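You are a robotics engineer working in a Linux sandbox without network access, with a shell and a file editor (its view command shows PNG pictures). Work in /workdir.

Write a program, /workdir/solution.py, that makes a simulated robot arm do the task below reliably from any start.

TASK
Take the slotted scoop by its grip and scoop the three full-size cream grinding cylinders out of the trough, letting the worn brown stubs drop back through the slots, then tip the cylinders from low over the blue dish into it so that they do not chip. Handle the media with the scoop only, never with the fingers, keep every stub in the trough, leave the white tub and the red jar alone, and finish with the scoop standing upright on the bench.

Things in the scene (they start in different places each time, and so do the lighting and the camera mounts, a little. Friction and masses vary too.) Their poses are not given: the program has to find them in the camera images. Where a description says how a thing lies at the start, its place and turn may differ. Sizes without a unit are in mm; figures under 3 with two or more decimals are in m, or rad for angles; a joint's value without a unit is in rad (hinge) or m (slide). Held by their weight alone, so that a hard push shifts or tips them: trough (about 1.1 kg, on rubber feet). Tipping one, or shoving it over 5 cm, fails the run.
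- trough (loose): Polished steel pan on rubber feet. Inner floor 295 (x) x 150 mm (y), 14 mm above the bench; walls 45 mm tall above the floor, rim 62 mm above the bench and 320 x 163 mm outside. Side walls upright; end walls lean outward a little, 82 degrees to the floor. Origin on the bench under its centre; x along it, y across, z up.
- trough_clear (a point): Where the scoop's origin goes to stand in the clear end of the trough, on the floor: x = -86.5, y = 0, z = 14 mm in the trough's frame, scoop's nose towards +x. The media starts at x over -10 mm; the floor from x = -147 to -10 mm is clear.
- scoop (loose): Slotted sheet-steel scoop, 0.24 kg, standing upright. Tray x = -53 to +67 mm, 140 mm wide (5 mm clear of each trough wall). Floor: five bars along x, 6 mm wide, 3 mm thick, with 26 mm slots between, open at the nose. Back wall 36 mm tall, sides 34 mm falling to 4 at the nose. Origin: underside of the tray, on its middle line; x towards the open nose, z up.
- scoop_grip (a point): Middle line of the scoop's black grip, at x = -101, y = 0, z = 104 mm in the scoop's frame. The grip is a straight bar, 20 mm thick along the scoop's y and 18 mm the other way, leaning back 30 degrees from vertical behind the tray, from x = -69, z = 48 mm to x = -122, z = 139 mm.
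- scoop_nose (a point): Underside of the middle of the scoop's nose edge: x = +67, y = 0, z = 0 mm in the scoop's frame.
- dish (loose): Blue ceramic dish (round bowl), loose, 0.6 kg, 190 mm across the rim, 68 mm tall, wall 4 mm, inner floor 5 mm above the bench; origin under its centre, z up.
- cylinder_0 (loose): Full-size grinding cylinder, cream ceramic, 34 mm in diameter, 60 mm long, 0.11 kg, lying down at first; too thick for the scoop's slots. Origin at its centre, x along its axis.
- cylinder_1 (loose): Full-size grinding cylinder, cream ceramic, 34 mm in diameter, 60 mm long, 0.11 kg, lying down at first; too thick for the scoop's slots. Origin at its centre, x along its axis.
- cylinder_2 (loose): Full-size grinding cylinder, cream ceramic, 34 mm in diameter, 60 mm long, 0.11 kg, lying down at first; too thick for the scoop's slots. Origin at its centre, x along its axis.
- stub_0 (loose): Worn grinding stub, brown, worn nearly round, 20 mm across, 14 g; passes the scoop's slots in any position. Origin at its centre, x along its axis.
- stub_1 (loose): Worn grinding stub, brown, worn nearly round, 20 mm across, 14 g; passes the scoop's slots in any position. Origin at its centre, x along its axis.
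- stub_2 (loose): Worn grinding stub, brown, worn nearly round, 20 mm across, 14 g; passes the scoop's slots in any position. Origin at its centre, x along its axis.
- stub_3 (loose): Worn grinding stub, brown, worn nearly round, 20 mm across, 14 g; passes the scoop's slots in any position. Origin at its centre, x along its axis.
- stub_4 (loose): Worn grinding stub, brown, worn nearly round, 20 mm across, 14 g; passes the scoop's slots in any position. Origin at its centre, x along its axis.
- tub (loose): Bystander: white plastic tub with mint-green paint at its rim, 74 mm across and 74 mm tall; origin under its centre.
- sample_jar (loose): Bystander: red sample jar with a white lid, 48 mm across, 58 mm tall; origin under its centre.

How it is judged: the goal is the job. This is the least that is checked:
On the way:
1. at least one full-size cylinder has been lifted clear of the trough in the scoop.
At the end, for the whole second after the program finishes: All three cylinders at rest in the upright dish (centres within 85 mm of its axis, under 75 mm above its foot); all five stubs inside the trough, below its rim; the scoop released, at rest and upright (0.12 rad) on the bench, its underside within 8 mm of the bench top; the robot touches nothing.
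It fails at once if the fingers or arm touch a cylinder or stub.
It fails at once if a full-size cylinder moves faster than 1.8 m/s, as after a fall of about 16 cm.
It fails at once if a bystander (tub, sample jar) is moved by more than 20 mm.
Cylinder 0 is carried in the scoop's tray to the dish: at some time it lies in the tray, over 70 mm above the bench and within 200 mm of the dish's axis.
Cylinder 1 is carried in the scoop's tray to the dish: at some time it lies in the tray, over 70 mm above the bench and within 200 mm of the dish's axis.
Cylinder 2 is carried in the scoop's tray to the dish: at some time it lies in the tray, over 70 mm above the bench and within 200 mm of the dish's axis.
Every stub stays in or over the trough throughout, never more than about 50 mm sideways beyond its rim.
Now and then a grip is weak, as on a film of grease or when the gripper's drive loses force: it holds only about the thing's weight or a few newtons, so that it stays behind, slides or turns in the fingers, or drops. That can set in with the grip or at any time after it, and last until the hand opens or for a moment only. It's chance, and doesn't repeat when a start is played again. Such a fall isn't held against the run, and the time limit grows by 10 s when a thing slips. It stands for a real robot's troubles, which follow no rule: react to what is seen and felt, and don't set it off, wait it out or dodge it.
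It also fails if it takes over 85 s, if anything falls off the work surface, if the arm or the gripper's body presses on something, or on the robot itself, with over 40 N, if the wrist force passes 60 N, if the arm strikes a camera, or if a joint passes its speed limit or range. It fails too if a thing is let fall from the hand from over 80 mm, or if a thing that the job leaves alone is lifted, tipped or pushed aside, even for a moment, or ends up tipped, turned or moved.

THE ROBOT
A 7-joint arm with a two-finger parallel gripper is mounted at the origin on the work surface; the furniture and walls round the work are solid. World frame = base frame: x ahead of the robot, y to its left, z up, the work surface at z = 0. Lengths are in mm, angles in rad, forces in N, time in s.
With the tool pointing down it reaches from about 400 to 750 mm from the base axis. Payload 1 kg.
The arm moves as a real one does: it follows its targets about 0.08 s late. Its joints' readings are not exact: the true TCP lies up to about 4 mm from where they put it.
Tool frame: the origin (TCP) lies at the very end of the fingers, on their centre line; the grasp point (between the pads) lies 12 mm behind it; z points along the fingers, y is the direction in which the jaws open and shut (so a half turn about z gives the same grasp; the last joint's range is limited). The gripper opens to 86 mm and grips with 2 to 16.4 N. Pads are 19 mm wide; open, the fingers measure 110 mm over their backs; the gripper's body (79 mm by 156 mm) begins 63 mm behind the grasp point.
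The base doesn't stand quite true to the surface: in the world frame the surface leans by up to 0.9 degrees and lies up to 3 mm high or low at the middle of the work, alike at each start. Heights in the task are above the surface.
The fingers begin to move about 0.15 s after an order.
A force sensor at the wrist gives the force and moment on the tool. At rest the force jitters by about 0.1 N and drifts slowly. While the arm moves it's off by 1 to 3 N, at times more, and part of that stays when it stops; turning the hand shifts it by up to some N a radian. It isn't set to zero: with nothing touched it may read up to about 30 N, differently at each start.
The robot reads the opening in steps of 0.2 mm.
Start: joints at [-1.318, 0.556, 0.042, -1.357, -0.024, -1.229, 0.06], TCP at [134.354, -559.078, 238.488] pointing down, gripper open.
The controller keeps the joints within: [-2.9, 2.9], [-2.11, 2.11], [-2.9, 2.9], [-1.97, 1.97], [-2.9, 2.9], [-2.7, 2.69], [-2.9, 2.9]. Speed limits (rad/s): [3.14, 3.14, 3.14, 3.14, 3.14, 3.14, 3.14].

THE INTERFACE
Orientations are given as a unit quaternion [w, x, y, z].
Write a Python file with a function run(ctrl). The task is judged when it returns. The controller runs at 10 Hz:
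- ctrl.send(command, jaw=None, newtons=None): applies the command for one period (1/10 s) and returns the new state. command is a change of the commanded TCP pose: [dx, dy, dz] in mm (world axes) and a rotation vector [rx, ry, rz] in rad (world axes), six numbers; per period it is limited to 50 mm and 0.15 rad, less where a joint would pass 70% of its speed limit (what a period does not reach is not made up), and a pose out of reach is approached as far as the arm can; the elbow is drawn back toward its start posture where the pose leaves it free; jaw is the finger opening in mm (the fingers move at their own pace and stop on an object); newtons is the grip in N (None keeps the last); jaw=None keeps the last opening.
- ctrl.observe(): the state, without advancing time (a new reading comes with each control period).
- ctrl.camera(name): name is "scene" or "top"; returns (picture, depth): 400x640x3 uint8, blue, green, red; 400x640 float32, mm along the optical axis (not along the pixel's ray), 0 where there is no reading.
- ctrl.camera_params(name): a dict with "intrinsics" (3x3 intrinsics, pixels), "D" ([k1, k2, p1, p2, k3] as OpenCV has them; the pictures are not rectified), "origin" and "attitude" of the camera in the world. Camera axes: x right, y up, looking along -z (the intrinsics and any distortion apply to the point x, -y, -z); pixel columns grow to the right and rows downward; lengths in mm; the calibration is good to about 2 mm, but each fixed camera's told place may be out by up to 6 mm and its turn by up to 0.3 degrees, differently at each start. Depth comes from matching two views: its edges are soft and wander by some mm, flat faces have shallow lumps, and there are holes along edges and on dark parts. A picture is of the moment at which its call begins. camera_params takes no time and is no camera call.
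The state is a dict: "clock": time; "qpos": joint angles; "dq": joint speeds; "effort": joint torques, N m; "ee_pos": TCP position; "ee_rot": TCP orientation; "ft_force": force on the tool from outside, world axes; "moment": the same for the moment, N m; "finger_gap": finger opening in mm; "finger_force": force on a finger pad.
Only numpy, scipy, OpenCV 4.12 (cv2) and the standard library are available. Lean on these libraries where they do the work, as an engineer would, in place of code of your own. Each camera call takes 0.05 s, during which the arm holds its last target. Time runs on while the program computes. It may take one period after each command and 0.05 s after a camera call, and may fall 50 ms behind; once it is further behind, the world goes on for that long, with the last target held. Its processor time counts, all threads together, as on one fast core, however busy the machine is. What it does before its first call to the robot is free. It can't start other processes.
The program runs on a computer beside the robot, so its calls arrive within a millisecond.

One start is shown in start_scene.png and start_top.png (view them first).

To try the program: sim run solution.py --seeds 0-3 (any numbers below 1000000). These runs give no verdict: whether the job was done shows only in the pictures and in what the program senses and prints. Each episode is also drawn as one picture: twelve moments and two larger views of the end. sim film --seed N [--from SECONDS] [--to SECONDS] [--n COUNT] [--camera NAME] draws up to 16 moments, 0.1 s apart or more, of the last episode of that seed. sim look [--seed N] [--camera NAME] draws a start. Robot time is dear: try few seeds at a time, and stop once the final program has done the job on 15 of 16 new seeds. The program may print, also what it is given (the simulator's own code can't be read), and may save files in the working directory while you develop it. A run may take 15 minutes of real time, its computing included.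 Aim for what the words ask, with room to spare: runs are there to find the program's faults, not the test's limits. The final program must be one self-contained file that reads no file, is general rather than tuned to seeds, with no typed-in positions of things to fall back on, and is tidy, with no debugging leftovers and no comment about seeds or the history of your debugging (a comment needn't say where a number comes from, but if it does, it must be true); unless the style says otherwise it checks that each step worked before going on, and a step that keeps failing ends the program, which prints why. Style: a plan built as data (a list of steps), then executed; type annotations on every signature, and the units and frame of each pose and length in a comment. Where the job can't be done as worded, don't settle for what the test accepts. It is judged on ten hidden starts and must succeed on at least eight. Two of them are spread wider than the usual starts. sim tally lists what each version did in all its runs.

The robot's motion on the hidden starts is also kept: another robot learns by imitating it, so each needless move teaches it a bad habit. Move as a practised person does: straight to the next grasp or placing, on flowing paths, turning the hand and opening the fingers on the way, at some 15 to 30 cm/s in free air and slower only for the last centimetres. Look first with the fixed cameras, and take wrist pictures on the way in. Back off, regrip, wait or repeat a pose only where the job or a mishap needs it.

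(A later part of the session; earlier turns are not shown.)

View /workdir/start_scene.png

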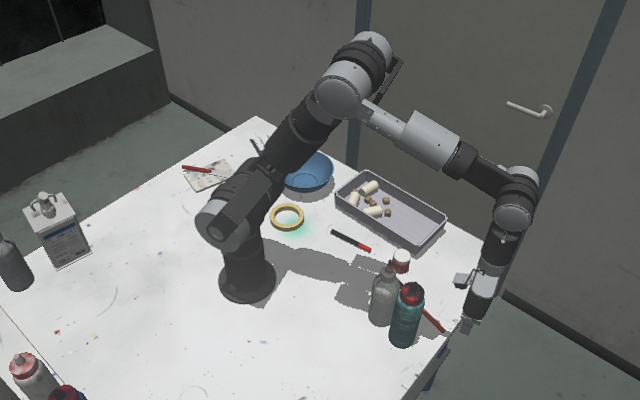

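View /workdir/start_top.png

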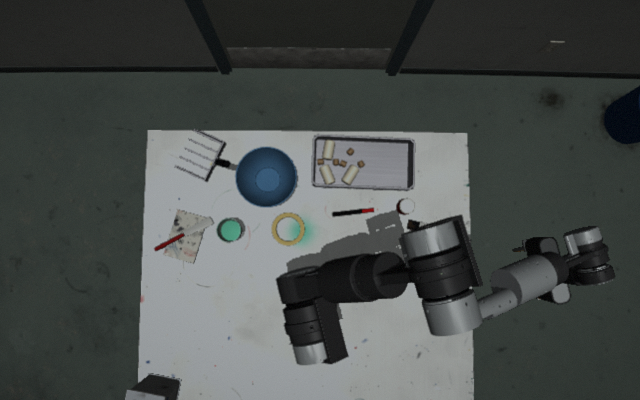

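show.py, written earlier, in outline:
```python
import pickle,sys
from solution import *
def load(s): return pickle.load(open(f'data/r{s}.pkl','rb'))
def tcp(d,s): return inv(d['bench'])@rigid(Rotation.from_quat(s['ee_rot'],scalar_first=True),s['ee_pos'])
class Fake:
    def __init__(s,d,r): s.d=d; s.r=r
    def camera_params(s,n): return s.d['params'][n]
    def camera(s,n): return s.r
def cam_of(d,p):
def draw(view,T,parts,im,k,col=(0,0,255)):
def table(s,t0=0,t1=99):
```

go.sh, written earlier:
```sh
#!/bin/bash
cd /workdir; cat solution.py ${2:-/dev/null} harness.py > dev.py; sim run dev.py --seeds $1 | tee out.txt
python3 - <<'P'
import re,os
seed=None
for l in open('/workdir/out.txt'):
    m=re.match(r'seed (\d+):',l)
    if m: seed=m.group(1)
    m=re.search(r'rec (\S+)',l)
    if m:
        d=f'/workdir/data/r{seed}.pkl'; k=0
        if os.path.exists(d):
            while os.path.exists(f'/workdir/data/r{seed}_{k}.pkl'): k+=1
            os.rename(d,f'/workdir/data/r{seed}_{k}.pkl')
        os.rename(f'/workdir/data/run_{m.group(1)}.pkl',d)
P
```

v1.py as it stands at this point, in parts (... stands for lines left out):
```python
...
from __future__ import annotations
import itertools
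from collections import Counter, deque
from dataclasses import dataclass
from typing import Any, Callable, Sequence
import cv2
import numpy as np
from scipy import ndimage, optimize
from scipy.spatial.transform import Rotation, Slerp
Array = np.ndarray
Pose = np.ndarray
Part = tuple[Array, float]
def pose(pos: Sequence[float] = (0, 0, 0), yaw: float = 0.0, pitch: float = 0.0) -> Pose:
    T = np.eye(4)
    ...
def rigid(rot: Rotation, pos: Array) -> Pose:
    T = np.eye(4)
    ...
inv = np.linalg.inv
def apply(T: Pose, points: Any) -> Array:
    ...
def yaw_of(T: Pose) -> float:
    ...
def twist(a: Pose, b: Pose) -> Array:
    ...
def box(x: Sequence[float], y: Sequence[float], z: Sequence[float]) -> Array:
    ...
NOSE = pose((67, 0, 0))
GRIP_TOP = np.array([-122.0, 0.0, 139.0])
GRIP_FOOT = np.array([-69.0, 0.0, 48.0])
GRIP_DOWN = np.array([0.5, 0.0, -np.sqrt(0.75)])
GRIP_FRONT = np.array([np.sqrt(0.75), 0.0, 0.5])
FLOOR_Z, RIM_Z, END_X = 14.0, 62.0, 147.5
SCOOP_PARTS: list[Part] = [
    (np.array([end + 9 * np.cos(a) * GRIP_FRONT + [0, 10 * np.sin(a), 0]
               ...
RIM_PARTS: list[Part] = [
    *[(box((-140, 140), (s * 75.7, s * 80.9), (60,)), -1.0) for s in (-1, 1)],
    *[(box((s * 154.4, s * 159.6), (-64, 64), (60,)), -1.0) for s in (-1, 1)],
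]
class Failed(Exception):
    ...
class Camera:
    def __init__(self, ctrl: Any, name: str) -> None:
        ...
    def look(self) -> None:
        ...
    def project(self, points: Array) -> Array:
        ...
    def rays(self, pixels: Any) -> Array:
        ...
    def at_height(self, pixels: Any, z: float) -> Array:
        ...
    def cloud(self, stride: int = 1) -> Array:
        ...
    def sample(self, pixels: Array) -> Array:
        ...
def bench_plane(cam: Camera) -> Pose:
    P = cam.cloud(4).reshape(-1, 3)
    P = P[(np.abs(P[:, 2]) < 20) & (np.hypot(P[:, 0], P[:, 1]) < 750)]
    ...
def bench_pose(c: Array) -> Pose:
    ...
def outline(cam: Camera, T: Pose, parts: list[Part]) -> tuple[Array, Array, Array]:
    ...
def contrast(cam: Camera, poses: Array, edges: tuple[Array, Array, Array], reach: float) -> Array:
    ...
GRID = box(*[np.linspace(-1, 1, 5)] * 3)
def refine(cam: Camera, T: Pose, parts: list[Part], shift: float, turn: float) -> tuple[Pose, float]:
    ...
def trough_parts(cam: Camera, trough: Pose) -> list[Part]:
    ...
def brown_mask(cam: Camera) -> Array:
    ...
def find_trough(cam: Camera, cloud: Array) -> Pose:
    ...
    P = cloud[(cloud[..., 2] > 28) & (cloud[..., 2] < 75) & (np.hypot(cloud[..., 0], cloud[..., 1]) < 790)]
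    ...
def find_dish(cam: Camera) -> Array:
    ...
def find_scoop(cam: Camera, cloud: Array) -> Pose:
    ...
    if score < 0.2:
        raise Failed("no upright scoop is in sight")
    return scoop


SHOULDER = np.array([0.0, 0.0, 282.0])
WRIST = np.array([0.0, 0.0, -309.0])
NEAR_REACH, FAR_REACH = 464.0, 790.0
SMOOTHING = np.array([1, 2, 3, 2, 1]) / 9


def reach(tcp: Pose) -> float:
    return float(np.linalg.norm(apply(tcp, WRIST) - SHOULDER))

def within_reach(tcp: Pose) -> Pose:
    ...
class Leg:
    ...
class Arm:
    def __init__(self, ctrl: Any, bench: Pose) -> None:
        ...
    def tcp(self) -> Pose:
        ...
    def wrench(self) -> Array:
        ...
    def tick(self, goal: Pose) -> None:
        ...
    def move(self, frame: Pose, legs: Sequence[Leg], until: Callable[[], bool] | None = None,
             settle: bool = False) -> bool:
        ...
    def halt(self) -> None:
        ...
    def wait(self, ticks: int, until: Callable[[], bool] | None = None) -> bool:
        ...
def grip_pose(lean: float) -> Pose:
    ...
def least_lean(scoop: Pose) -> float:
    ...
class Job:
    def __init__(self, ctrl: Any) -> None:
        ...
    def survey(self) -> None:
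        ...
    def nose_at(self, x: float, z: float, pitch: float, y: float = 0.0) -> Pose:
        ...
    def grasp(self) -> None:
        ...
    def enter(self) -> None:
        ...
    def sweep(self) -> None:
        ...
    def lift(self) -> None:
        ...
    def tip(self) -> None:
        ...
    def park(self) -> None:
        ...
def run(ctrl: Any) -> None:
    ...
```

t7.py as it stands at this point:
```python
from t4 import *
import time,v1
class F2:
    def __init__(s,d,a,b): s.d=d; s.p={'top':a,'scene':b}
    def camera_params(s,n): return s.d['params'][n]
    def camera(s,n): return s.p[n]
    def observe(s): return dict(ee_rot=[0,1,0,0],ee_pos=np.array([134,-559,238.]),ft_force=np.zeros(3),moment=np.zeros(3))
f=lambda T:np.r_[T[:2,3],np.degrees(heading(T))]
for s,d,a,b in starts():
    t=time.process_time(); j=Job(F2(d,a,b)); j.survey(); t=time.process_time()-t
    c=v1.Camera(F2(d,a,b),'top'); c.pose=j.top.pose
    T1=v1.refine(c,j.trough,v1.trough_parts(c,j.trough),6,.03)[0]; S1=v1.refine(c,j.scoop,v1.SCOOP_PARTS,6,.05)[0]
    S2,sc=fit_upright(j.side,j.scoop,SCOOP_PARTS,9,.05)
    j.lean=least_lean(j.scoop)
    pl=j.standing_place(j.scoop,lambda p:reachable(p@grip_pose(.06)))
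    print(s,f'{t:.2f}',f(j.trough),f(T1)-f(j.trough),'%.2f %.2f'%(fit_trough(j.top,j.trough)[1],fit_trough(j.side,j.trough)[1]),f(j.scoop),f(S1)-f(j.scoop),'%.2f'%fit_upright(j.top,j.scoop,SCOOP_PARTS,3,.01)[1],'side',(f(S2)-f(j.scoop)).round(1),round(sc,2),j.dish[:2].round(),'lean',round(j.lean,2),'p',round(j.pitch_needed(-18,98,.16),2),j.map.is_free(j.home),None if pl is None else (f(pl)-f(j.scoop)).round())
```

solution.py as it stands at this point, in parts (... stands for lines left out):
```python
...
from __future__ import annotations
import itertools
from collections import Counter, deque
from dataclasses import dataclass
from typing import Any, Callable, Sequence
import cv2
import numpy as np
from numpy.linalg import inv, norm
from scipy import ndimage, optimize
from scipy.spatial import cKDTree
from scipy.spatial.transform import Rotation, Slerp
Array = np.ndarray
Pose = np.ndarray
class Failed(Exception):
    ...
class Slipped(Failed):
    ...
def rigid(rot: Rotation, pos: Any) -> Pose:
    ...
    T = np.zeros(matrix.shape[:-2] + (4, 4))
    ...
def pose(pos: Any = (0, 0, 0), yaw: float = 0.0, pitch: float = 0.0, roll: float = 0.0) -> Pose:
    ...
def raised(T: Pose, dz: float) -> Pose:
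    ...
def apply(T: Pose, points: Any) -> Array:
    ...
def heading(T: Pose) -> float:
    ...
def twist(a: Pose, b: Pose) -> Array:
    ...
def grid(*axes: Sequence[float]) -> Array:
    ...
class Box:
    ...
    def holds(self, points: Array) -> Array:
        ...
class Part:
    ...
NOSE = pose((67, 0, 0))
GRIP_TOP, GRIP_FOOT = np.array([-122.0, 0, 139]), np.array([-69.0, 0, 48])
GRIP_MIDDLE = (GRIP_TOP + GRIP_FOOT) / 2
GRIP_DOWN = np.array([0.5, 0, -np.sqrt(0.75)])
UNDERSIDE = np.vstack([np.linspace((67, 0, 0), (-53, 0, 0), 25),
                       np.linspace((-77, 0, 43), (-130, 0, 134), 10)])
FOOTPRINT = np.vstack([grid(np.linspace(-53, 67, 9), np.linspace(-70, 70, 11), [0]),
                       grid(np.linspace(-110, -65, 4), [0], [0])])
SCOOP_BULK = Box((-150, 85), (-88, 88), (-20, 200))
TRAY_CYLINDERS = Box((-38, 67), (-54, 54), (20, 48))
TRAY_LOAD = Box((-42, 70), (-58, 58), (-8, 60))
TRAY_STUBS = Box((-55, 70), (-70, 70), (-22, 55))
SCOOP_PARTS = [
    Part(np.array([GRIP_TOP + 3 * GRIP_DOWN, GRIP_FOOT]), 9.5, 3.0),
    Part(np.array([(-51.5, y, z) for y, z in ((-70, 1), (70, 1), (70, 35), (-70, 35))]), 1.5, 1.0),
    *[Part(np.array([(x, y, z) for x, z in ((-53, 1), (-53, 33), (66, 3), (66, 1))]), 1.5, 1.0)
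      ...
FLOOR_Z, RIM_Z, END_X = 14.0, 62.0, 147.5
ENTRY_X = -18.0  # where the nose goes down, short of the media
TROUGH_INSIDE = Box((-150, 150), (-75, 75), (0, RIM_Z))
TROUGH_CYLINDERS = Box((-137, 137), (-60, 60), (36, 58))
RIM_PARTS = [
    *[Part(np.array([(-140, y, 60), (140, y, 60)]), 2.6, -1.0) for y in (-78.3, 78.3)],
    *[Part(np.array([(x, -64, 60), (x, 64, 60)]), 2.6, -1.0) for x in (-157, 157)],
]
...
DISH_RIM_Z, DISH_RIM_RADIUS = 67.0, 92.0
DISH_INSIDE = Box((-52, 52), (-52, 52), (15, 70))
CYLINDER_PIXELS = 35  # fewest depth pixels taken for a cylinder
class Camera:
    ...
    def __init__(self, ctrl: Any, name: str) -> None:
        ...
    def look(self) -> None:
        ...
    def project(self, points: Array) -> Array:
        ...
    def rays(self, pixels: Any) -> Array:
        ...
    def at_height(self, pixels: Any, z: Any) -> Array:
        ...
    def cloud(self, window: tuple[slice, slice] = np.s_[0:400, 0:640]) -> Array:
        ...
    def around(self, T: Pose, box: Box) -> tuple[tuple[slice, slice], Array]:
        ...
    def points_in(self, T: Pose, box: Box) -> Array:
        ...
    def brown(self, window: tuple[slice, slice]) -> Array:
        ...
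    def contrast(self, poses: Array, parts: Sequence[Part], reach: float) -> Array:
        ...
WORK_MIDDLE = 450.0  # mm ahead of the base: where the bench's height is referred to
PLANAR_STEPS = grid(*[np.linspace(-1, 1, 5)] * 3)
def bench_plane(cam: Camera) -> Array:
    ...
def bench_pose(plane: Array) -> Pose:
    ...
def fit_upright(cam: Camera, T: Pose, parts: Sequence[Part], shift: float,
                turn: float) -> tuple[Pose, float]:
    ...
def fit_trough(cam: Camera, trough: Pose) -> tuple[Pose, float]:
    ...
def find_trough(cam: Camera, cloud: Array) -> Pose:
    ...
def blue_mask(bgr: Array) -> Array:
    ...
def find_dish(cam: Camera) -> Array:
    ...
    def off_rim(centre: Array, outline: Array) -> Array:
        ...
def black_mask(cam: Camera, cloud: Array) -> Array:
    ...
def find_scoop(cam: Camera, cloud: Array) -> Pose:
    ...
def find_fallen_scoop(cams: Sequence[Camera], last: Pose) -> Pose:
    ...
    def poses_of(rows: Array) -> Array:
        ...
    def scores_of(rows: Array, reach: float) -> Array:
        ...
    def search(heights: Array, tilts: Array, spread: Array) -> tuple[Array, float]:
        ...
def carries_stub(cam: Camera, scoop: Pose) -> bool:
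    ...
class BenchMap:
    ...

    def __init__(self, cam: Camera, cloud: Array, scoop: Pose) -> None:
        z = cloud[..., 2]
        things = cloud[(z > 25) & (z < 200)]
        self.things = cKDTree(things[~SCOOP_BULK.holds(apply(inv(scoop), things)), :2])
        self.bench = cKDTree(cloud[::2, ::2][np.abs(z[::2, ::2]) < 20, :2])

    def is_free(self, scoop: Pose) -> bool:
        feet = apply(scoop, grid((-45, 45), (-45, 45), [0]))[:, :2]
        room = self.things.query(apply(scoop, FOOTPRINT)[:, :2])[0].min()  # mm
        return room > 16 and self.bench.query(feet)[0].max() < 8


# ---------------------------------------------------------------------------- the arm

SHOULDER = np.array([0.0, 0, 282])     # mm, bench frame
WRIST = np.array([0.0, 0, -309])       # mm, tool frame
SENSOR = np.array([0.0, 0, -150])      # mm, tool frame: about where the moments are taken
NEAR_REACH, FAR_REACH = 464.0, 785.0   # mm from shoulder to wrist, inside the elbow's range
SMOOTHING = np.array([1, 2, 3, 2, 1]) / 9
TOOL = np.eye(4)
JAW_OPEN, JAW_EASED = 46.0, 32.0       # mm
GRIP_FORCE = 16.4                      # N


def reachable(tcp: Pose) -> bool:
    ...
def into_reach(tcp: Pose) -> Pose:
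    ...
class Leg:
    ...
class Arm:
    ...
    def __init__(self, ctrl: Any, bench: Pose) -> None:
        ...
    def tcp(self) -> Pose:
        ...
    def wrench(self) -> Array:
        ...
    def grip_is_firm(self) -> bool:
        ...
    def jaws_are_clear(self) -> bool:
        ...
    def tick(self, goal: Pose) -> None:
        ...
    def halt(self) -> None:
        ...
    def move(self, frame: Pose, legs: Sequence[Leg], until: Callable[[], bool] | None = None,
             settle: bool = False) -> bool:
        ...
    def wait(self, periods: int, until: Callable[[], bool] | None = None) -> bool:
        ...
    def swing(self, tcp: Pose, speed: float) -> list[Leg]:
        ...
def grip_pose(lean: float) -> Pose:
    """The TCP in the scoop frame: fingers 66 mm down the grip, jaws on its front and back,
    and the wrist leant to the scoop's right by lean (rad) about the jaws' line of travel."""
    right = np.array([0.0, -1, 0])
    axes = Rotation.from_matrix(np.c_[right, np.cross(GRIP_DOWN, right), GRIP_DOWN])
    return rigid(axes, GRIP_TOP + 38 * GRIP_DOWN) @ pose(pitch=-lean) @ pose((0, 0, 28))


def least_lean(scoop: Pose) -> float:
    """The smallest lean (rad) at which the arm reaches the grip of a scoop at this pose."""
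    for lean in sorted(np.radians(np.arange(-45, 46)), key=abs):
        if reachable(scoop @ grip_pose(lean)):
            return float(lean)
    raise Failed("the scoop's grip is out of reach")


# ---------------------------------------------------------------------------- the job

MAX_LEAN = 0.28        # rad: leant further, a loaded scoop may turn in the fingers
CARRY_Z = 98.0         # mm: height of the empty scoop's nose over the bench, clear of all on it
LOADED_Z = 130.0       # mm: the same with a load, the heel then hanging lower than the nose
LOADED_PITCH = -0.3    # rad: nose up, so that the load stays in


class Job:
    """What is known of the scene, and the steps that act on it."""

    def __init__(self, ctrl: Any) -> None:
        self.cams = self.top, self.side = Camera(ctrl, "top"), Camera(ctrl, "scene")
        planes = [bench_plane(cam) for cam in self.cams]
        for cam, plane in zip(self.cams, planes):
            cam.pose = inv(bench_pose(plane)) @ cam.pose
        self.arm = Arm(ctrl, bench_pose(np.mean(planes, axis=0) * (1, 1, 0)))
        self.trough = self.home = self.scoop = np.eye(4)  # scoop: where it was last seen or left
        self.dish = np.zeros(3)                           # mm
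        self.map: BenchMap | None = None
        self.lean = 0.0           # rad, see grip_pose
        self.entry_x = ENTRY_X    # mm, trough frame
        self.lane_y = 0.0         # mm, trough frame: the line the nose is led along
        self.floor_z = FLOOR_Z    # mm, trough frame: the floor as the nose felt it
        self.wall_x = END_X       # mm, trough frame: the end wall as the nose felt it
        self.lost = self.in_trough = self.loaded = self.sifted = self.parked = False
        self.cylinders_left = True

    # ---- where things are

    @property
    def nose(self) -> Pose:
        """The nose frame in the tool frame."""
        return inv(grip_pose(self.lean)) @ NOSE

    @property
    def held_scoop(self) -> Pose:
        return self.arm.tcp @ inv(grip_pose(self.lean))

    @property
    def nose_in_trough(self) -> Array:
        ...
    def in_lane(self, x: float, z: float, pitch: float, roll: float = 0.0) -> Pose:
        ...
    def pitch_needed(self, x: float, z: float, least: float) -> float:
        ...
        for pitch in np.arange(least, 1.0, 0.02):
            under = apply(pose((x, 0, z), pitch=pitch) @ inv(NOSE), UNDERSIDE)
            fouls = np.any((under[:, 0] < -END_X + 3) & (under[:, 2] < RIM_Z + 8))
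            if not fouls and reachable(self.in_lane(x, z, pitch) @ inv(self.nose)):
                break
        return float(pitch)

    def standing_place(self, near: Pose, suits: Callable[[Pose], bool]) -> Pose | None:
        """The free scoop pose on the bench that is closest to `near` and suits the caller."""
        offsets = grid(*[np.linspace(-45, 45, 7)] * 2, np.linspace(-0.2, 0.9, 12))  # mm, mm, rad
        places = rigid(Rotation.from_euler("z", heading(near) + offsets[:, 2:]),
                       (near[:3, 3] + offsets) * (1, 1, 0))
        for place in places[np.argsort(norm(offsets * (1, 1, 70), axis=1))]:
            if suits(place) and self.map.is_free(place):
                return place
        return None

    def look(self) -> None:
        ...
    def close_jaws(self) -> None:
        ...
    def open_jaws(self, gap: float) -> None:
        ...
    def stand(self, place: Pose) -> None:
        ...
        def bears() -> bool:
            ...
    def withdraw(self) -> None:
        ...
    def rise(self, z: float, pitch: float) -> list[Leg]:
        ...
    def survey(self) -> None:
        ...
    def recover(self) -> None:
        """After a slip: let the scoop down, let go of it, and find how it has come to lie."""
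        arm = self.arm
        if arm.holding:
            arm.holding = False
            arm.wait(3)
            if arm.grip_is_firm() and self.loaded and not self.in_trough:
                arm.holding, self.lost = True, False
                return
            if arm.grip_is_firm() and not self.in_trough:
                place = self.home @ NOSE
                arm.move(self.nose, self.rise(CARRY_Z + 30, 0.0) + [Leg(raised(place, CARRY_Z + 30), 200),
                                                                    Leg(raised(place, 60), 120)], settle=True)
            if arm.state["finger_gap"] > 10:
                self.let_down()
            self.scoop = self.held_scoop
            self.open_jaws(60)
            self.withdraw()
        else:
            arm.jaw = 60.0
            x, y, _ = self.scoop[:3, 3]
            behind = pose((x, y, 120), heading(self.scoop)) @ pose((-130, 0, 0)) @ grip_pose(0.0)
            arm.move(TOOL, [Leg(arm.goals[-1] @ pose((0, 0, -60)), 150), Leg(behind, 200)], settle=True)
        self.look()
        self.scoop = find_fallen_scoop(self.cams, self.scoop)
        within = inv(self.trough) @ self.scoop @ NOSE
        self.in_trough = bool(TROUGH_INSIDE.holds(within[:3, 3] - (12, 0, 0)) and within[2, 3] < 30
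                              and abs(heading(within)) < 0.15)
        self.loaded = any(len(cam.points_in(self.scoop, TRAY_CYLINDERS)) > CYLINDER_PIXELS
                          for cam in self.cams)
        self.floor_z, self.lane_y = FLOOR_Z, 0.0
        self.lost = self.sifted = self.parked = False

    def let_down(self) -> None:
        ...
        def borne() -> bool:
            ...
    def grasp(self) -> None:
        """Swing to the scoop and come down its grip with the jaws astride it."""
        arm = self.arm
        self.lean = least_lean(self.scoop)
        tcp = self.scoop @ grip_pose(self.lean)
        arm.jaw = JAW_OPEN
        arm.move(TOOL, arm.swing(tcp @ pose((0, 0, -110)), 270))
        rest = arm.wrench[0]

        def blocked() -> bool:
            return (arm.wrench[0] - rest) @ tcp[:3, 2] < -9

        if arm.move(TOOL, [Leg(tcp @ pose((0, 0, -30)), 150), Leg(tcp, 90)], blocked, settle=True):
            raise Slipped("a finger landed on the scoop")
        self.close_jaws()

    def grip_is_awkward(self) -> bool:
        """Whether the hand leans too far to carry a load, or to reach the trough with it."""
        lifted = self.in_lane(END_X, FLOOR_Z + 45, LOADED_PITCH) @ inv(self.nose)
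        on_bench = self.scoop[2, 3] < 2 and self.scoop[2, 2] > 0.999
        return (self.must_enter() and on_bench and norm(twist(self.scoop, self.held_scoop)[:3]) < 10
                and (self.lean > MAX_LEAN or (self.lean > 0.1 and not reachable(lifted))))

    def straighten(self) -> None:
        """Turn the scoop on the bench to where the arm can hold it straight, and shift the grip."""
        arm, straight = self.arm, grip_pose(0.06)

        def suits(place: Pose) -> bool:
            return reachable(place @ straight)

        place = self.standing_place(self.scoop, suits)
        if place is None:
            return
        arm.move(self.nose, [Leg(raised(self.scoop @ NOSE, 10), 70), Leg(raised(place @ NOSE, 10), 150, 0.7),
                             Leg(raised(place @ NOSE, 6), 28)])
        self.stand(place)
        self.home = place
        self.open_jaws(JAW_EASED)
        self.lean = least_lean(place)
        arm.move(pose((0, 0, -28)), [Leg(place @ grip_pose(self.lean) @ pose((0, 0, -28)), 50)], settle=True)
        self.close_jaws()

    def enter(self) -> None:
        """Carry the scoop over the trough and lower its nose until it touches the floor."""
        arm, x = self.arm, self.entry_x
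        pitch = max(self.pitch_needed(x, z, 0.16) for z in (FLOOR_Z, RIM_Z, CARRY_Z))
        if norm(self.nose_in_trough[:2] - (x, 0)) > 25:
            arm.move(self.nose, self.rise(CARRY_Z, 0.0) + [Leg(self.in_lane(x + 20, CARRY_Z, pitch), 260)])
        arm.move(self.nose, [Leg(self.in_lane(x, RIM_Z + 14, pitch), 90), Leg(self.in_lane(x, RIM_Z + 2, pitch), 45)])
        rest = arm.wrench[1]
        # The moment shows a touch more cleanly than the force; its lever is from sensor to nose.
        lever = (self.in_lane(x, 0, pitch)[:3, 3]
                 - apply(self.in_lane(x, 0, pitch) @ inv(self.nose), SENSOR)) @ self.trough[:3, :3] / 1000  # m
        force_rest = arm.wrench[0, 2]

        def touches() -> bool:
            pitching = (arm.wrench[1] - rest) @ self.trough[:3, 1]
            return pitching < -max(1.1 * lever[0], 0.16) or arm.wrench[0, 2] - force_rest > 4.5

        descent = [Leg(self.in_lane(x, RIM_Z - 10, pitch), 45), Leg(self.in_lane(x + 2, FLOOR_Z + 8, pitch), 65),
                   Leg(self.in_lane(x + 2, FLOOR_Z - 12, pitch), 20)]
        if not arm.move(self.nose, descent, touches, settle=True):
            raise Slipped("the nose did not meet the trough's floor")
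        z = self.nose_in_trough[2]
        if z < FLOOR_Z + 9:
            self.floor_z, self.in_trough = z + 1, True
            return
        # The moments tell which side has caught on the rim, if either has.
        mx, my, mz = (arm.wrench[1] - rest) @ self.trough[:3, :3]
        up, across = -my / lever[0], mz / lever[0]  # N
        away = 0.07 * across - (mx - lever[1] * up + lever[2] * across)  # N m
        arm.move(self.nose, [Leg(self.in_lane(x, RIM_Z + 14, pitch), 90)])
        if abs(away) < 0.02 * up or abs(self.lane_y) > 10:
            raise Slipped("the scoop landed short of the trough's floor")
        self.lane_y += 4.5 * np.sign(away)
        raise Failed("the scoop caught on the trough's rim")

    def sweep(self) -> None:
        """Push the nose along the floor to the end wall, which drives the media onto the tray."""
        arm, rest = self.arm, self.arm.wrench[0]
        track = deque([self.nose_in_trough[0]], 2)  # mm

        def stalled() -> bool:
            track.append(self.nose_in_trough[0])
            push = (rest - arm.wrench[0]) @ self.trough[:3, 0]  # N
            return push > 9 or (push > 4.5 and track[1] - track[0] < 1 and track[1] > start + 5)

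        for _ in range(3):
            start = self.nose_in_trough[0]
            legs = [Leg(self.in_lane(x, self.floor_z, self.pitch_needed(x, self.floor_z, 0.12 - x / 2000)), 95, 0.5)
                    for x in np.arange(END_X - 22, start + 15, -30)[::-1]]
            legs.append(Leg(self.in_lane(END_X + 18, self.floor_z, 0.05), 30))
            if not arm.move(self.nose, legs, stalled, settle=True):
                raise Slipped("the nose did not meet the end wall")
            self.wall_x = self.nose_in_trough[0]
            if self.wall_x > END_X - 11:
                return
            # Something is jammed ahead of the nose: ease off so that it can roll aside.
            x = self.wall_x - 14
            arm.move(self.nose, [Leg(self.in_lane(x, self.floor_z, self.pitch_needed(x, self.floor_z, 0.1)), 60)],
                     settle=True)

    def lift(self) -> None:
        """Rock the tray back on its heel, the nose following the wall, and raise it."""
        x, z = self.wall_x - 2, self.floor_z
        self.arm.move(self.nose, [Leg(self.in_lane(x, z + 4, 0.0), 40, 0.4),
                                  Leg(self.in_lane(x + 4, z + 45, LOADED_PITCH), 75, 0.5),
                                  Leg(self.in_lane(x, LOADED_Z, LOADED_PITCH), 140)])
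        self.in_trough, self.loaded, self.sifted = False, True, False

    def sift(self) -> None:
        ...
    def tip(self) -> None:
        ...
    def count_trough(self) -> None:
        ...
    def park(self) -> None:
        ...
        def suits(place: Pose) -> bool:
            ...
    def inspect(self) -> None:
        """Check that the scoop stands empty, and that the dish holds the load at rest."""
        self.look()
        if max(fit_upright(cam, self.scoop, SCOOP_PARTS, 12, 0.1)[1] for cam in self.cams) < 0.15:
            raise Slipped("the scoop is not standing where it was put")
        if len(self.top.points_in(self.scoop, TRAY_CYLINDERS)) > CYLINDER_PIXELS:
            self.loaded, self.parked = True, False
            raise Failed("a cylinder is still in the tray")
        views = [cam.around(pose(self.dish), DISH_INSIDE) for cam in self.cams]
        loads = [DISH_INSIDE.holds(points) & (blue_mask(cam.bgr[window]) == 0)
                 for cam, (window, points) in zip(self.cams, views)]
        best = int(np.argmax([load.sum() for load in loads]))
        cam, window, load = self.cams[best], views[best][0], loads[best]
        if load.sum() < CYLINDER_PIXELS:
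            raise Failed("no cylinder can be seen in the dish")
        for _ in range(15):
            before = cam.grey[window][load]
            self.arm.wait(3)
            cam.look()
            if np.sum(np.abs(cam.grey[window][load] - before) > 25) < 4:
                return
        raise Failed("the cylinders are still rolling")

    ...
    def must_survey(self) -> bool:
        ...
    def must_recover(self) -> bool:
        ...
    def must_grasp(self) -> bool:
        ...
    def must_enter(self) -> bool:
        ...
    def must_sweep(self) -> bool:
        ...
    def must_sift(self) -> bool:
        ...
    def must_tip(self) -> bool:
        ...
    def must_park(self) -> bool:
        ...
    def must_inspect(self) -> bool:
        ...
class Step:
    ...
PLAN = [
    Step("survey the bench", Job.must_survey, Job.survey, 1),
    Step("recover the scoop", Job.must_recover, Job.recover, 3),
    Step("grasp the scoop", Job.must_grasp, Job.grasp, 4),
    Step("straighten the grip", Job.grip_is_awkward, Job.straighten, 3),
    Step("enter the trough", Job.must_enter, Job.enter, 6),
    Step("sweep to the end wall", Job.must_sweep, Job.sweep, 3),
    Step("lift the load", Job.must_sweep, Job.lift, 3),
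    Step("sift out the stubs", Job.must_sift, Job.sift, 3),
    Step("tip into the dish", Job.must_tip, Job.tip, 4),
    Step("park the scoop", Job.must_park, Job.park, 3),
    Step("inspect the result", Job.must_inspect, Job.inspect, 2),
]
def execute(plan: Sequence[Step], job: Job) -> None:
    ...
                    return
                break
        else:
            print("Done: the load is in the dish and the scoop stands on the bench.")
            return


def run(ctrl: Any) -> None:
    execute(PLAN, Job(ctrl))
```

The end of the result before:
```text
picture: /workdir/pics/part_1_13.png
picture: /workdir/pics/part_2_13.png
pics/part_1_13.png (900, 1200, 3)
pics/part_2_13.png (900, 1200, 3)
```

```bash
cd /workdir; python3 -c "
import cv2,numpy as np
o=[]
for f,(x0,y0) in (('pics/part_1_13.png',(145,62)),('pics/part_2_13.png',(155,92))):
    im=cv2.imread(f); t=[cv2.resize(im[r*225+y0:r*225+y0+48,c*300+x0:c*300+x0+56],None,fx=4,fy=4,interpolation=cv2.INTER_CUBIC) for r in range(4) for c in range(4)]
    o+=[np.hstack(t[:8]),np.hstack(t[8:])]
cv2.imwrite('m.png',np.vstack(o))"
```

View /workdir/m.png

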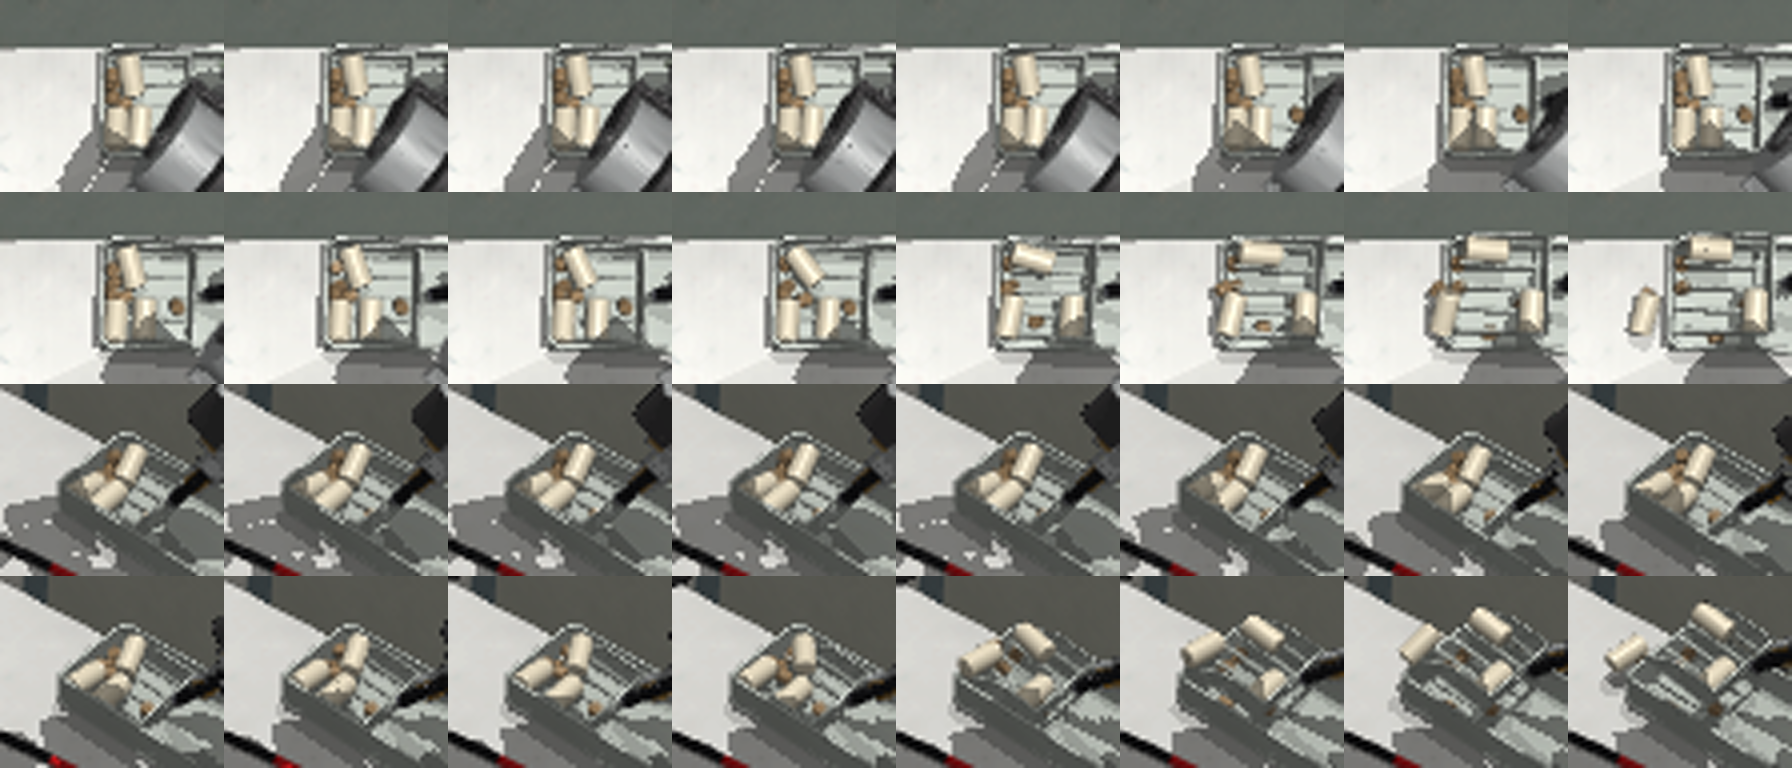

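```bash
cd /workdir; cat > t8.py <<'E'
from show import *
PV=pose(GRIP_TOP+54*GRIP_DOWN)
tiles=[]
E=[Part(np.array([(-53,y,34),(67,y,4)]),1.5,-1) for y in(-68.5,68.5)]+[Part(np.array([(-51.5,-70,36),(-51.5,70,36)]),1.5,-1)]+[Part(np.array([(-50,y,3),(67,y,3)]),3,-1) for y in(-32,0,32)]
for s in ['3','4','5_0','8','9','10','12','13_0','15','5','11','13','14']:
    d=load(s)
    for p in d['pics']:
        if p[1]=='scene' and ('lift' in p[0] or 'sift' in p[0]):
            c=cam_of(d,p); S=tcp(d,p[2])@inv(p[4]['grip'])
            G=grid(np.arange(-.04,.2,.01),np.arange(-6,7,2),np.arange(-6,7,2))
            Ps=np.array([pose((a,b,0))@S@PV@pose(pitch=t)@inv(PV) for t,a,b in G]); sc=c.contrast(Ps,E,.8); k=sc.argmax()
            print(s,round(p[2]['finger_gap'],1),G[k],sc[k].round(2))
E
python3 -W ignore t8.py
```

```text
3 19.6 [ 0.12  6.   -6.  ] 0.16
4 19.3 [0.15 6.   4.  ] 0.16
5_0 20.0 [ 0.12 -6.    2.  ] 0.11
8 20.3 [0.16 0.   0.  ] 0.2
9 19.4 [ 0.08 -2.    0.  ] 0.17
10 20.0 [0.14 6.   4.  ] 0.19
12 20.0 [ 0.05  4.   -6.  ] 0.11
13_0 20.3 [0.17 6.   4.  ] 0.19
15 20.3 [0.19 6.   4.  ] 0.23
5 19.1 [ 0.08 -6.    2.  ] 0.2
11 19.6 [ 0.11  4.   -2.  ] 0.11
13 20.8 [0.19 2.   4.  ] 0.24
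14 19.6 [ 0.02 -6.    0.  ] 0.08
```

```bash
cd /workdir; cat > t8.py <<'E'
from show import *
PV=pose(GRIP_TOP+54*GRIP_DOWN)
tiles=[]
for s in ['3','4','8','13_0','15','5','11','13']:
    d=load(s)
    for p in d['pics']:
        if p[1]=='scene' and ('lift' in p[0] or 'sift' in p[0]):
            c=cam_of(d,p); S=tcp(d,p[2])@inv(p[4]['grip']); g=p[2]['finger_gap']; k=6
            im=cv2.resize(c.bgr,None,fx=k,fy=k,interpolation=cv2.INTER_CUBIC)
            draw(c,S,SCOOP_PARTS[1:4],im,k,(255,100,0)); draw(c,S@PV@pose(pitch=.055*(g-17.9))@inv(PV),SCOOP_PARTS[:4],im,k)
            im=cv2.getRectSubPix(im,(460,400),tuple(map(float,c.project(apply(S,[-10,0,20]))*k))); cv2.putText(im,f'{s} {g:.1f}',(5,20),0,.7,(0,255,255),2); tiles.append(im)
cv2.imwrite('m.png',np.vstack([np.hstack(tiles[:4]),np.hstack(tiles[4:])]))
E
python3 -W ignore t8.py
```

View /workdir/m.png

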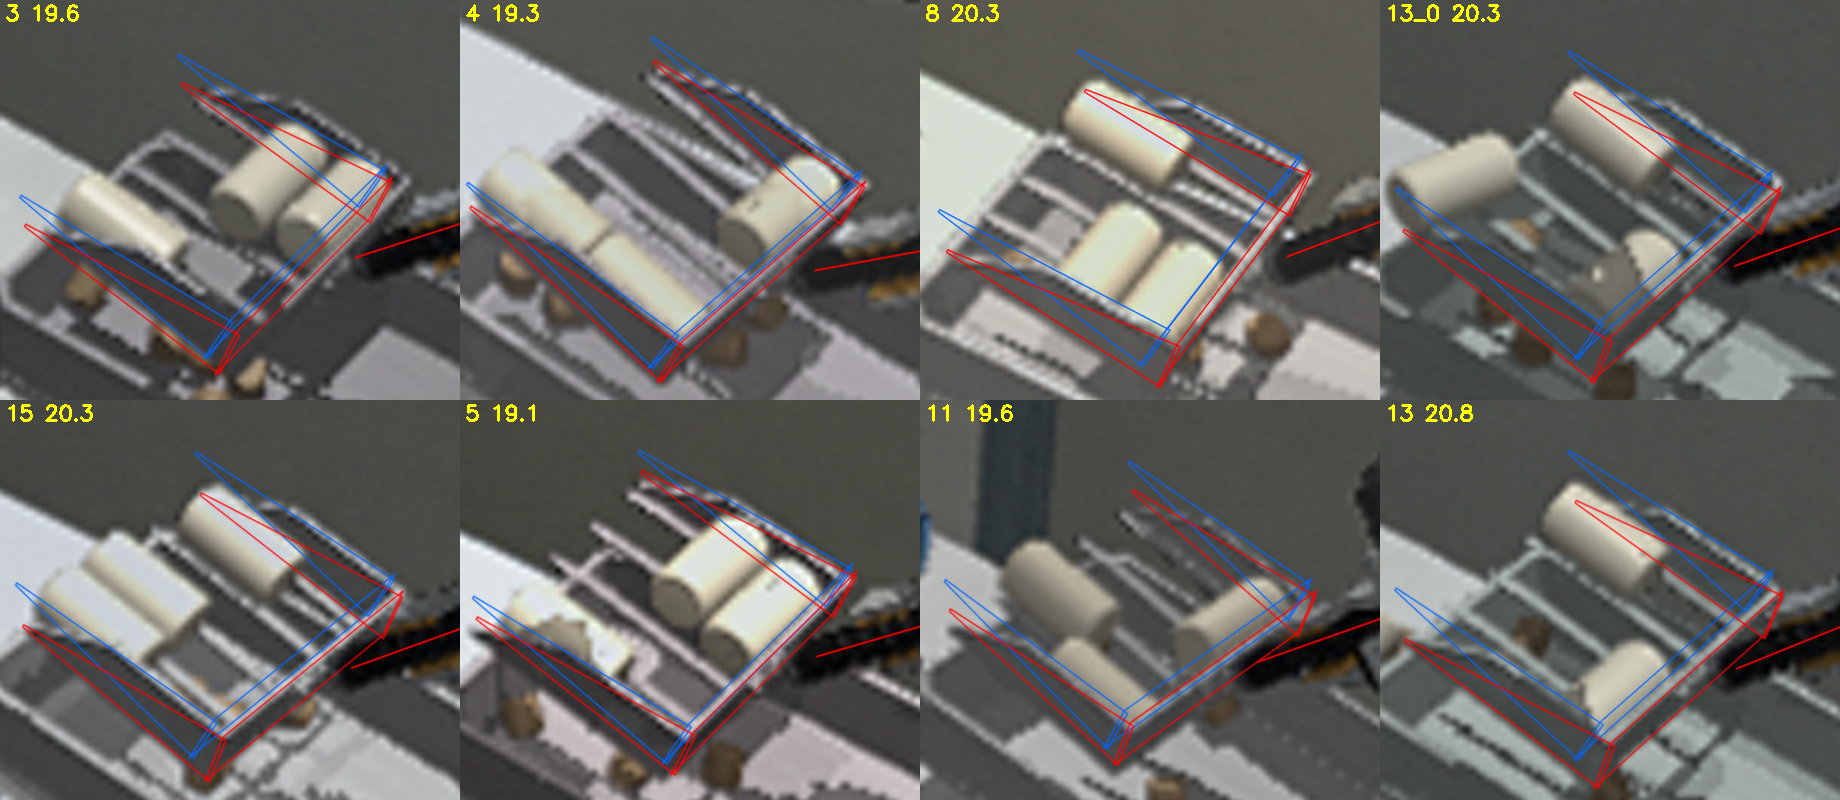

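```bash
cd /workdir; cat > t9.py <<'E'
from show import *
PV=pose(GRIP_TOP+54*GRIP_DOWN)
def area(c,T,b):
    p=c.points_in(T,b)
    if not len(p): return 0
    d=(apply(T,p)-c.pose[:3,3])@c.pose[:3,2]; return np.sum((d/c.K[0,0])**2)/2040
for s in ['3','4','5_0','8','9','10','11_0','12','13_0','15','5','11','13','14']:
    d=load(s); print(s,end=' ')
    for p in d['pics']:
        if ('lift' in p[0] or 'sift' in p[0]):
            c=cam_of(d,p); S=tcp(d,p[2])@inv(p[4]['grip']); g=p[2]['finger_gap']; S=S@PV@pose(pitch=.055*(g-17.9))@inv(PV)
            print(p[1],np.array([area(c,S,Box((-55,80),(-72,72),(z,60))) for z in (0,10,18)]),carries_stub(c,S),end=' ')
        if p[0]=='final':
            c=cam_of(d,p); D=pose(p[4]['dish']); w,P=c.around(D,Box((-95,95),(-95,95),(0,70)))
            m=Box((-80,80),(-80,80),(10,80)).holds(P)&(norm(P[...,:2],axis=-1)<75)&(blue_mask(c.bgr[w])==0); dd=c.depth[w][m]
            print('| dish',p[1],round(float(np.sum((dd/c.K[0,0])**2)/2040),2),'tray',len(c.points_in(p[4]['scoop'],TRAY_CYLINDERS)),round(fit_upright(c,p[4]['scoop'],SCOOP_PARTS,12,.1)[1],2),end=' ')
    print()
E
python3 -W ignore t9.py
```

```text
3 top [2.85 2.55 2.25] False scene [2.84 2.5  2.01] False | dish top 3.16 tray 7 0.42 | dish scene 1.01 tray 4 0.53 
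4 top [2.87 2.37 1.61] False scene [2.83 2.34 1.71] False | dish top 3.3 tray 0 0.38 | dish scene 1.43 tray 10 0.43 
5_0 top [2.41 2.02 1.68] False scene [3.01 2.57 2.09] False | dish top 0.0 tray 0 0.34 | dish scene 2.48 tray 22 0.46 
8 top [3.3  2.81 2.23] False scene [2.76 2.17 1.53] False | dish top 1.46 tray 0 0.39 | dish scene 3.44 tray 21 0.41 
9 top [3.21 2.71 2.14] False scene [3.02 2.49 1.82] False | dish top 0.3 tray 5 0.44 | dish scene 2.2 tray 3 0.48 
10 top [3.02 2.34 1.64] False scene [2.82 2.11 1.44] False | dish top 3.03 tray 20 0.37 | dish scene 2.45 tray 28 0.36 
11_0 top [1.86 1.31 0.51] False scene [1.99 1.27 0.38] False | dish top 0.68 tray 0 0.32 | dish scene 2.9 tray 14 0.38 
12 top [3.05 2.37 1.79] False scene [2.9  2.3  1.59] False | dish top 3.32 tray 10 0.35 | dish scene 2.68 tray 1 0.41 
13_0 top [3.02 2.73 2.32] False scene [2.98 2.31 1.53] False | dish top 3.48 tray 4 0.36 | dish scene 0.01 tray 9 0.46 
15 top [3.46 2.76 1.88] False scene [2.88 2.26 1.56] False | dish top 0.09 tray 0 0.34 | dish scene 3.17 tray 16 0.43 
5 top [2.99 2.63 2.03] False scene [2.77 2.29 1.72] False | dish top 0.01 tray 0 0.42 | dish scene 2.24 tray 10 0.46 
11 top [2.49 2.04 1.35] False scene [2.3  1.57 0.88] False | dish top 0.15 tray 0 0.45 | dish scene 2.75 tray 10 0.4 
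13 top [2.14 1.83 1.49] False scene [2.36 1.79 1.02] False | dish top 2.31 tray 4 0.39 | dish scene 0.0 tray 37 0.47 
14 top [3.13 2.73 2.26] False scene [2.64 2.26 1.74] False | dish top 0.03 tray 0 0.51 | dish scene 3.92 tray 53 0.42
```

```bash
cd /workdir; python3 - <<'E'
s=open('solution.py').read()
def rep(a,b,n=1):
    global s
    assert s.count(a)>=1,a
    s=s.replace(a,b)
rep("NEAR_REACH, FAR_REACH = 464.0, 785.0 ","NEAR_REACH, FAR_REACH = 464.0, 790.0 ")
rep('''def least_lean(scoop: Pose) -> float:
    """The smallest lean (rad) at which the arm reaches the grip of a scoop at this pose."""
    for lean in sorted(np.radians(np.arange(-45, 46)), key=abs):
''','''def least_lean(scoop: Pose, limit: float) -> float:
    """The smallest lean (rad), if possible not over limit (rad), at which the arm reaches the
    grip of a scoop at this pose."""
    leans = np.arange(-0.8, 0.8, 0.02)
    for lean in leans[np.lexsort((np.abs(leans), leans > limit))]:
''')
rep('''LOADED_Z = 130.0       # mm: the same with a load, the heel then hanging lower than the nose
LOADED_PITCH = -0.3    # rad: nose up, so that the load stays in
''','''LOADED_Z = 135.0       # mm: the same with a load, the heel then hanging lower than the nose
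LOADED_PITCH = -0.4    # rad: nose up, so that the load stays in
DROOP = 0.055          # rad the loaded scoop sags for each mm by which it pries the jaws apart
GRIP_THICKNESS = 18.0  # mm
''')
rep('''    def nose(self) -> Pose:
        """The nose frame in the tool frame."""
        return inv(grip_pose(self.lean)) @ NOSE

    @property
    def held_scoop(self) -> Pose:
        return self.arm.tcp @ inv(grip_pose(self.lean))
''','''    def nose(self) -> Pose:
        """The nose frame in the tool frame, allowing for the sag under a load."""
        pried = np.clip(self.arm.state["finger_gap"] - GRIP_THICKNESS, 0, 4) if self.loaded else 0  # mm
        hinge = pose(GRIP_TOP + 54 * GRIP_DOWN)  # scoop frame: between the pads
        return inv(grip_pose(self.lean)) @ hinge @ pose(pitch=DROOP * pried) @ inv(hinge) @ NOSE

    @property
    def held_scoop(self) -> Pose:
        return self.arm.tcp @ self.nose @ inv(NOSE)
''')
rep('''    def standing_place(''','''    def lean_limit(self) -> float:
        """The greatest lean (rad) at which a load can be lifted out of the trough."""
        lifted = self.trough @ pose((END_X, 0, 110), pitch=-0.55) @ inv(NOSE)
        for lean in np.arange(MAX_LEAN, -MAX_LEAN, -0.02):
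            if reachable(lifted @ grip_pose(lean)):
                break
        return float(lean) + 0.001

    def standing_place(''')
rep("self.lean = least_lean(self.scoop)\n","self.lean = least_lean(self.scoop, self.lean_limit() if self.cylinders_left else MAX_LEAN)\n")
rep('''        lifted = self.in_lane(END_X, FLOOR_Z + 45, LOADED_PITCH) @ inv(self.nose)
        on_bench = self.scoop[2, 3] < 2 and self.scoop[2, 2] > 0.999
        return (self.must_enter() and on_bench and norm(twist(self.scoop, self.held_scoop)[:3]) < 10
                and (self.lean > MAX_LEAN or (self.lean > 0.1 and not reachable(lifted))))
''','''        on_bench = self.scoop[2, 3] < 2 and norm(twist(self.scoop, self.held_scoop)[:3]) < 10
        return self.must_enter() and on_bench and self.lean > self.lean_limit()
''')
rep("arm, straight = self.arm, grip_pose(0.06)\n","arm, limit = self.arm, min(self.lean_limit(), 0.1)\n        straight = grip_pose(limit - 0.02)\n")
rep("self.lean = least_lean(place)\n","self.lean = least_lean(place, limit)\n")
rep('''pose((0, 0, -28)), 50)], settle=True)
''','''pose((0, 0, -28)), 50, 0.7)], settle=True)
        arm.wait(1)
''')
rep('''[Leg(self.in_lane(x + 20, CARRY_Z, pitch), 260)])
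        arm.move(self.nose, [Leg(self.in_lane(x, RIM_Z + 14, pitch), 90), Leg(self.in_lane(x, RIM_Z + 2, pitch), 45)])
''','''[Leg(self.in_lane(x, CARRY_Z, pitch), 260)])
        arm.move(self.nose, [Leg(self.in_lane(x, RIM_Z + 2, pitch), 55)])
''')
rep('''        """Rock the tray back on its heel, the nose following the wall, and raise it."""
        x, z = self.wall_x - 2, self.floor_z
        self.arm.move(self.nose, [Leg(self.in_lane(x, z + 4, 0.0), 40, 0.4),
                                  Leg(self.in_lane(x + 4, z + 45, LOADED_PITCH), 75, 0.5),
                                  Leg(self.in_lane(x, LOADED_Z, LOADED_PITCH), 140)])
''','''        """Rock the tray back on its heel, so that the load rolls in while the end wall still
        guards the nose, and raise it. The hand turns on as the load makes the scoop sag."""
        x, z = self.wall_x - 2, self.floor_z
        self.arm.move(self.nose, [Leg(self.in_lane(x, z + 2, 0.0), 40, 0.4),
                                  Leg(self.in_lane(x + 5, z + 50, -0.42), 75, 0.6),
                                  Leg(self.in_lane(x + 6, z + 70, -0.5), 35),
                                  Leg(self.in_lane(x + 2, 120, -0.54), 90)])
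''')
rep('''        self.loaded = any(len(cam.points_in(self.scoop, TRAY_CYLINDERS)) > CYLINDER_PIXELS
                          for cam in self.cams)
''','''        self.loaded = sum(len(cam.points_in(self.scoop, TRAY_CYLINDERS)) for cam in self.cams) > 90  # pixels
''')
rep('''        arm, rest = self.arm, self.arm.wrench[0]
        track''','''        arm, rest = self.arm, self.arm.wrench[0]
        self.loaded = False
        track''')
rep('''    def is_free(self, scoop: Pose) -> bool:''','''    def shows_stray(self, cam: Camera, scoop: Pose) -> bool:
        """Whether the latest picture has a cylinder-sized thing on the bench that the first had not."""
        cloud = cam.cloud()
        low = (cloud[..., 2] > 22) & (cloud[..., 2] < 42)
        points = cloud[low]
        low[low] = ((self.things.query(points[:, :2])[0] > 25) & (self.bench.query(points[:, :2])[0] < 8)
                    & ~SCOOP_BULK.holds(apply(inv(scoop), points)))
        return ndimage.binary_erosion(low, np.ones((3, 3))).sum() > CYLINDER_PIXELS

    def is_free(self, scoop: Pose) -> bool:''')
rep("self.bench = cKDTree(cloud[::2, ::2][np.abs(z[::2, ::2]) < 20, :2])","self.bench = cKDTree(cloud[np.abs(z) < 9, :2])")
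rep('''        views = [cam.around(pose(self.dish)''','''        if self.map.shows_stray(self.top, self.scoop):
            raise Failed("a cylinder lies on the bench, where the scoop cannot take it up")
        views = [cam.around(pose(self.dish)''')
rep('''def run(ctrl: Any) -> None:
''','''def run(ctrl: Any) -> None:
    cv2.setNumThreads(1)
''')
open('solution.py','w').write(s)
E
cat > t10.py <<'E'
from t7 import *
E
sed -i 's/^for s,d,a,b in starts():/for s,d,a,b in (starts() if __name__=="__main__" else []):/; s/least_lean(j.scoop)/least_lean(j.scoop,j.lean_limit())/' t7.py
cat > t10.py <<'E'
from t7 import *
for s in ['3','4','5','8','9','10','11','12','13','13_0','14','15']:
    d=load(s); j=Job(F2(d,d['pics'][0][3],d['pics'][1][3])); j.survey(); p=d['pics'][-2]; c=cam_of(d,p)
    print(s,j.map.shows_stray(c,p[4]['scoop']),j.map.is_free(j.home),round(j.lean_limit(),2),round(least_lean(j.scoop,j.lean_limit()),2))
P=j.side.cloud(); 
for lo,hi in((-340,-270),(-430,-340)):
    m=(P[...,0]>30)&(P[...,0]<200)&(P[...,1]>lo)&(P[...,1]<hi)&(P[...,2]>60)&(P[...,2]<300); print(np.median(P[m],0),np.percentile(P[m][:,2],99.5))
E
python3 -W ignore t10.py; ./go.sh 13,10,14,0
```

```text
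3 True True 0.28 0.16
4 True True 0.28 0.18
5 False False 0.28 0.52
8 False True 0.16 0.02
9 False True 0.28 0.0
10 True True 0.28 0.0
11 False False 0.28 0.42
12 True True 0.28 0.22
13 True True 0.28 0.34
13_0 True True 0.28 0.34
14 False True -0.1 -0.1
15 False True 0.28 0.12
[ 127.91 -330.8   131.88] 195.95264906504542
[ 118.51 -385.47  146.76] 215.43177296505684
seed 13: ran (27.32 s, 0.38 s of it while the program computed)
  peaks : {'wrist_N': 10.42, 'joint_speed': 0.48}
    25.7 s, inspect the result: a cylinder lies on the bench, where the scoop cannot take it up
    25.7 s, inspect the result: a cylinder lies on the bench, where the scoop cannot take it up
    Giving up: could not inspect the result.
    lean 0.06 floor 17.5 wall 147.0 lane 0.0 rec 2208_124_13970 gap 17.9..20.5 q4 -1.92..-0.93 q7 -0.76..0.86 q3 -0.05..0.47
seed 10: ran (23.85 s, 0.4 s of it while the program computed)
  peaks : {'wrist_N': 8.56, 'joint_speed': 0.6}
    22.2 s, inspect the result: a cylinder lies on the bench, where the scoop cannot take it up
    22.2 s, inspect the result: a cylinder lies on the bench, where the scoop cannot take it up
    Giving up: could not inspect the result.
    lean 0.00 floor 13.6 wall 147.8 lane 0.0 rec 2098_228_14208 gap 17.9..26.3 q4 -1.91..-1.10 q7 -0.82..0.67 q3 0.01..0.49
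seed 14: ran (26.61 s, 0.51 s of it while the program computed)
  peaks : {'wrist_N': 9.02, 'joint_speed': 0.36}
    Done: the load is in the dish and the scoop stands on the bench.
    lean -0.10 floor 13.5 wall 144.0 lane 0.0 rec 1968_221_13884 gap 17.9..19.8 q4 -1.90..-0.52 q7 -0.88..0.36 q3 -0.04..0.60
seed 0: ran (23.72 s, 0.37 s of it while the program computed)
  peaks : {'wrist_N': 7.29, 'joint_speed': 0.57}
    22.1 s, inspect the result: a cylinder lies on the bench, where the scoop cannot take it up
    22.1 s, inspect the result: a cylinder lies on the bench, where the scoop cannot take it up
    Giving up: could not inspect the result.
    lean 0.00 floor 17.1 wall 148.7 lane 0.0 rec 2207_387_13947 gap 17.9..20.1 q4 -1.88..-0.99 q7 -0.81..0.84 q3 0.02..0.47
4 run
```

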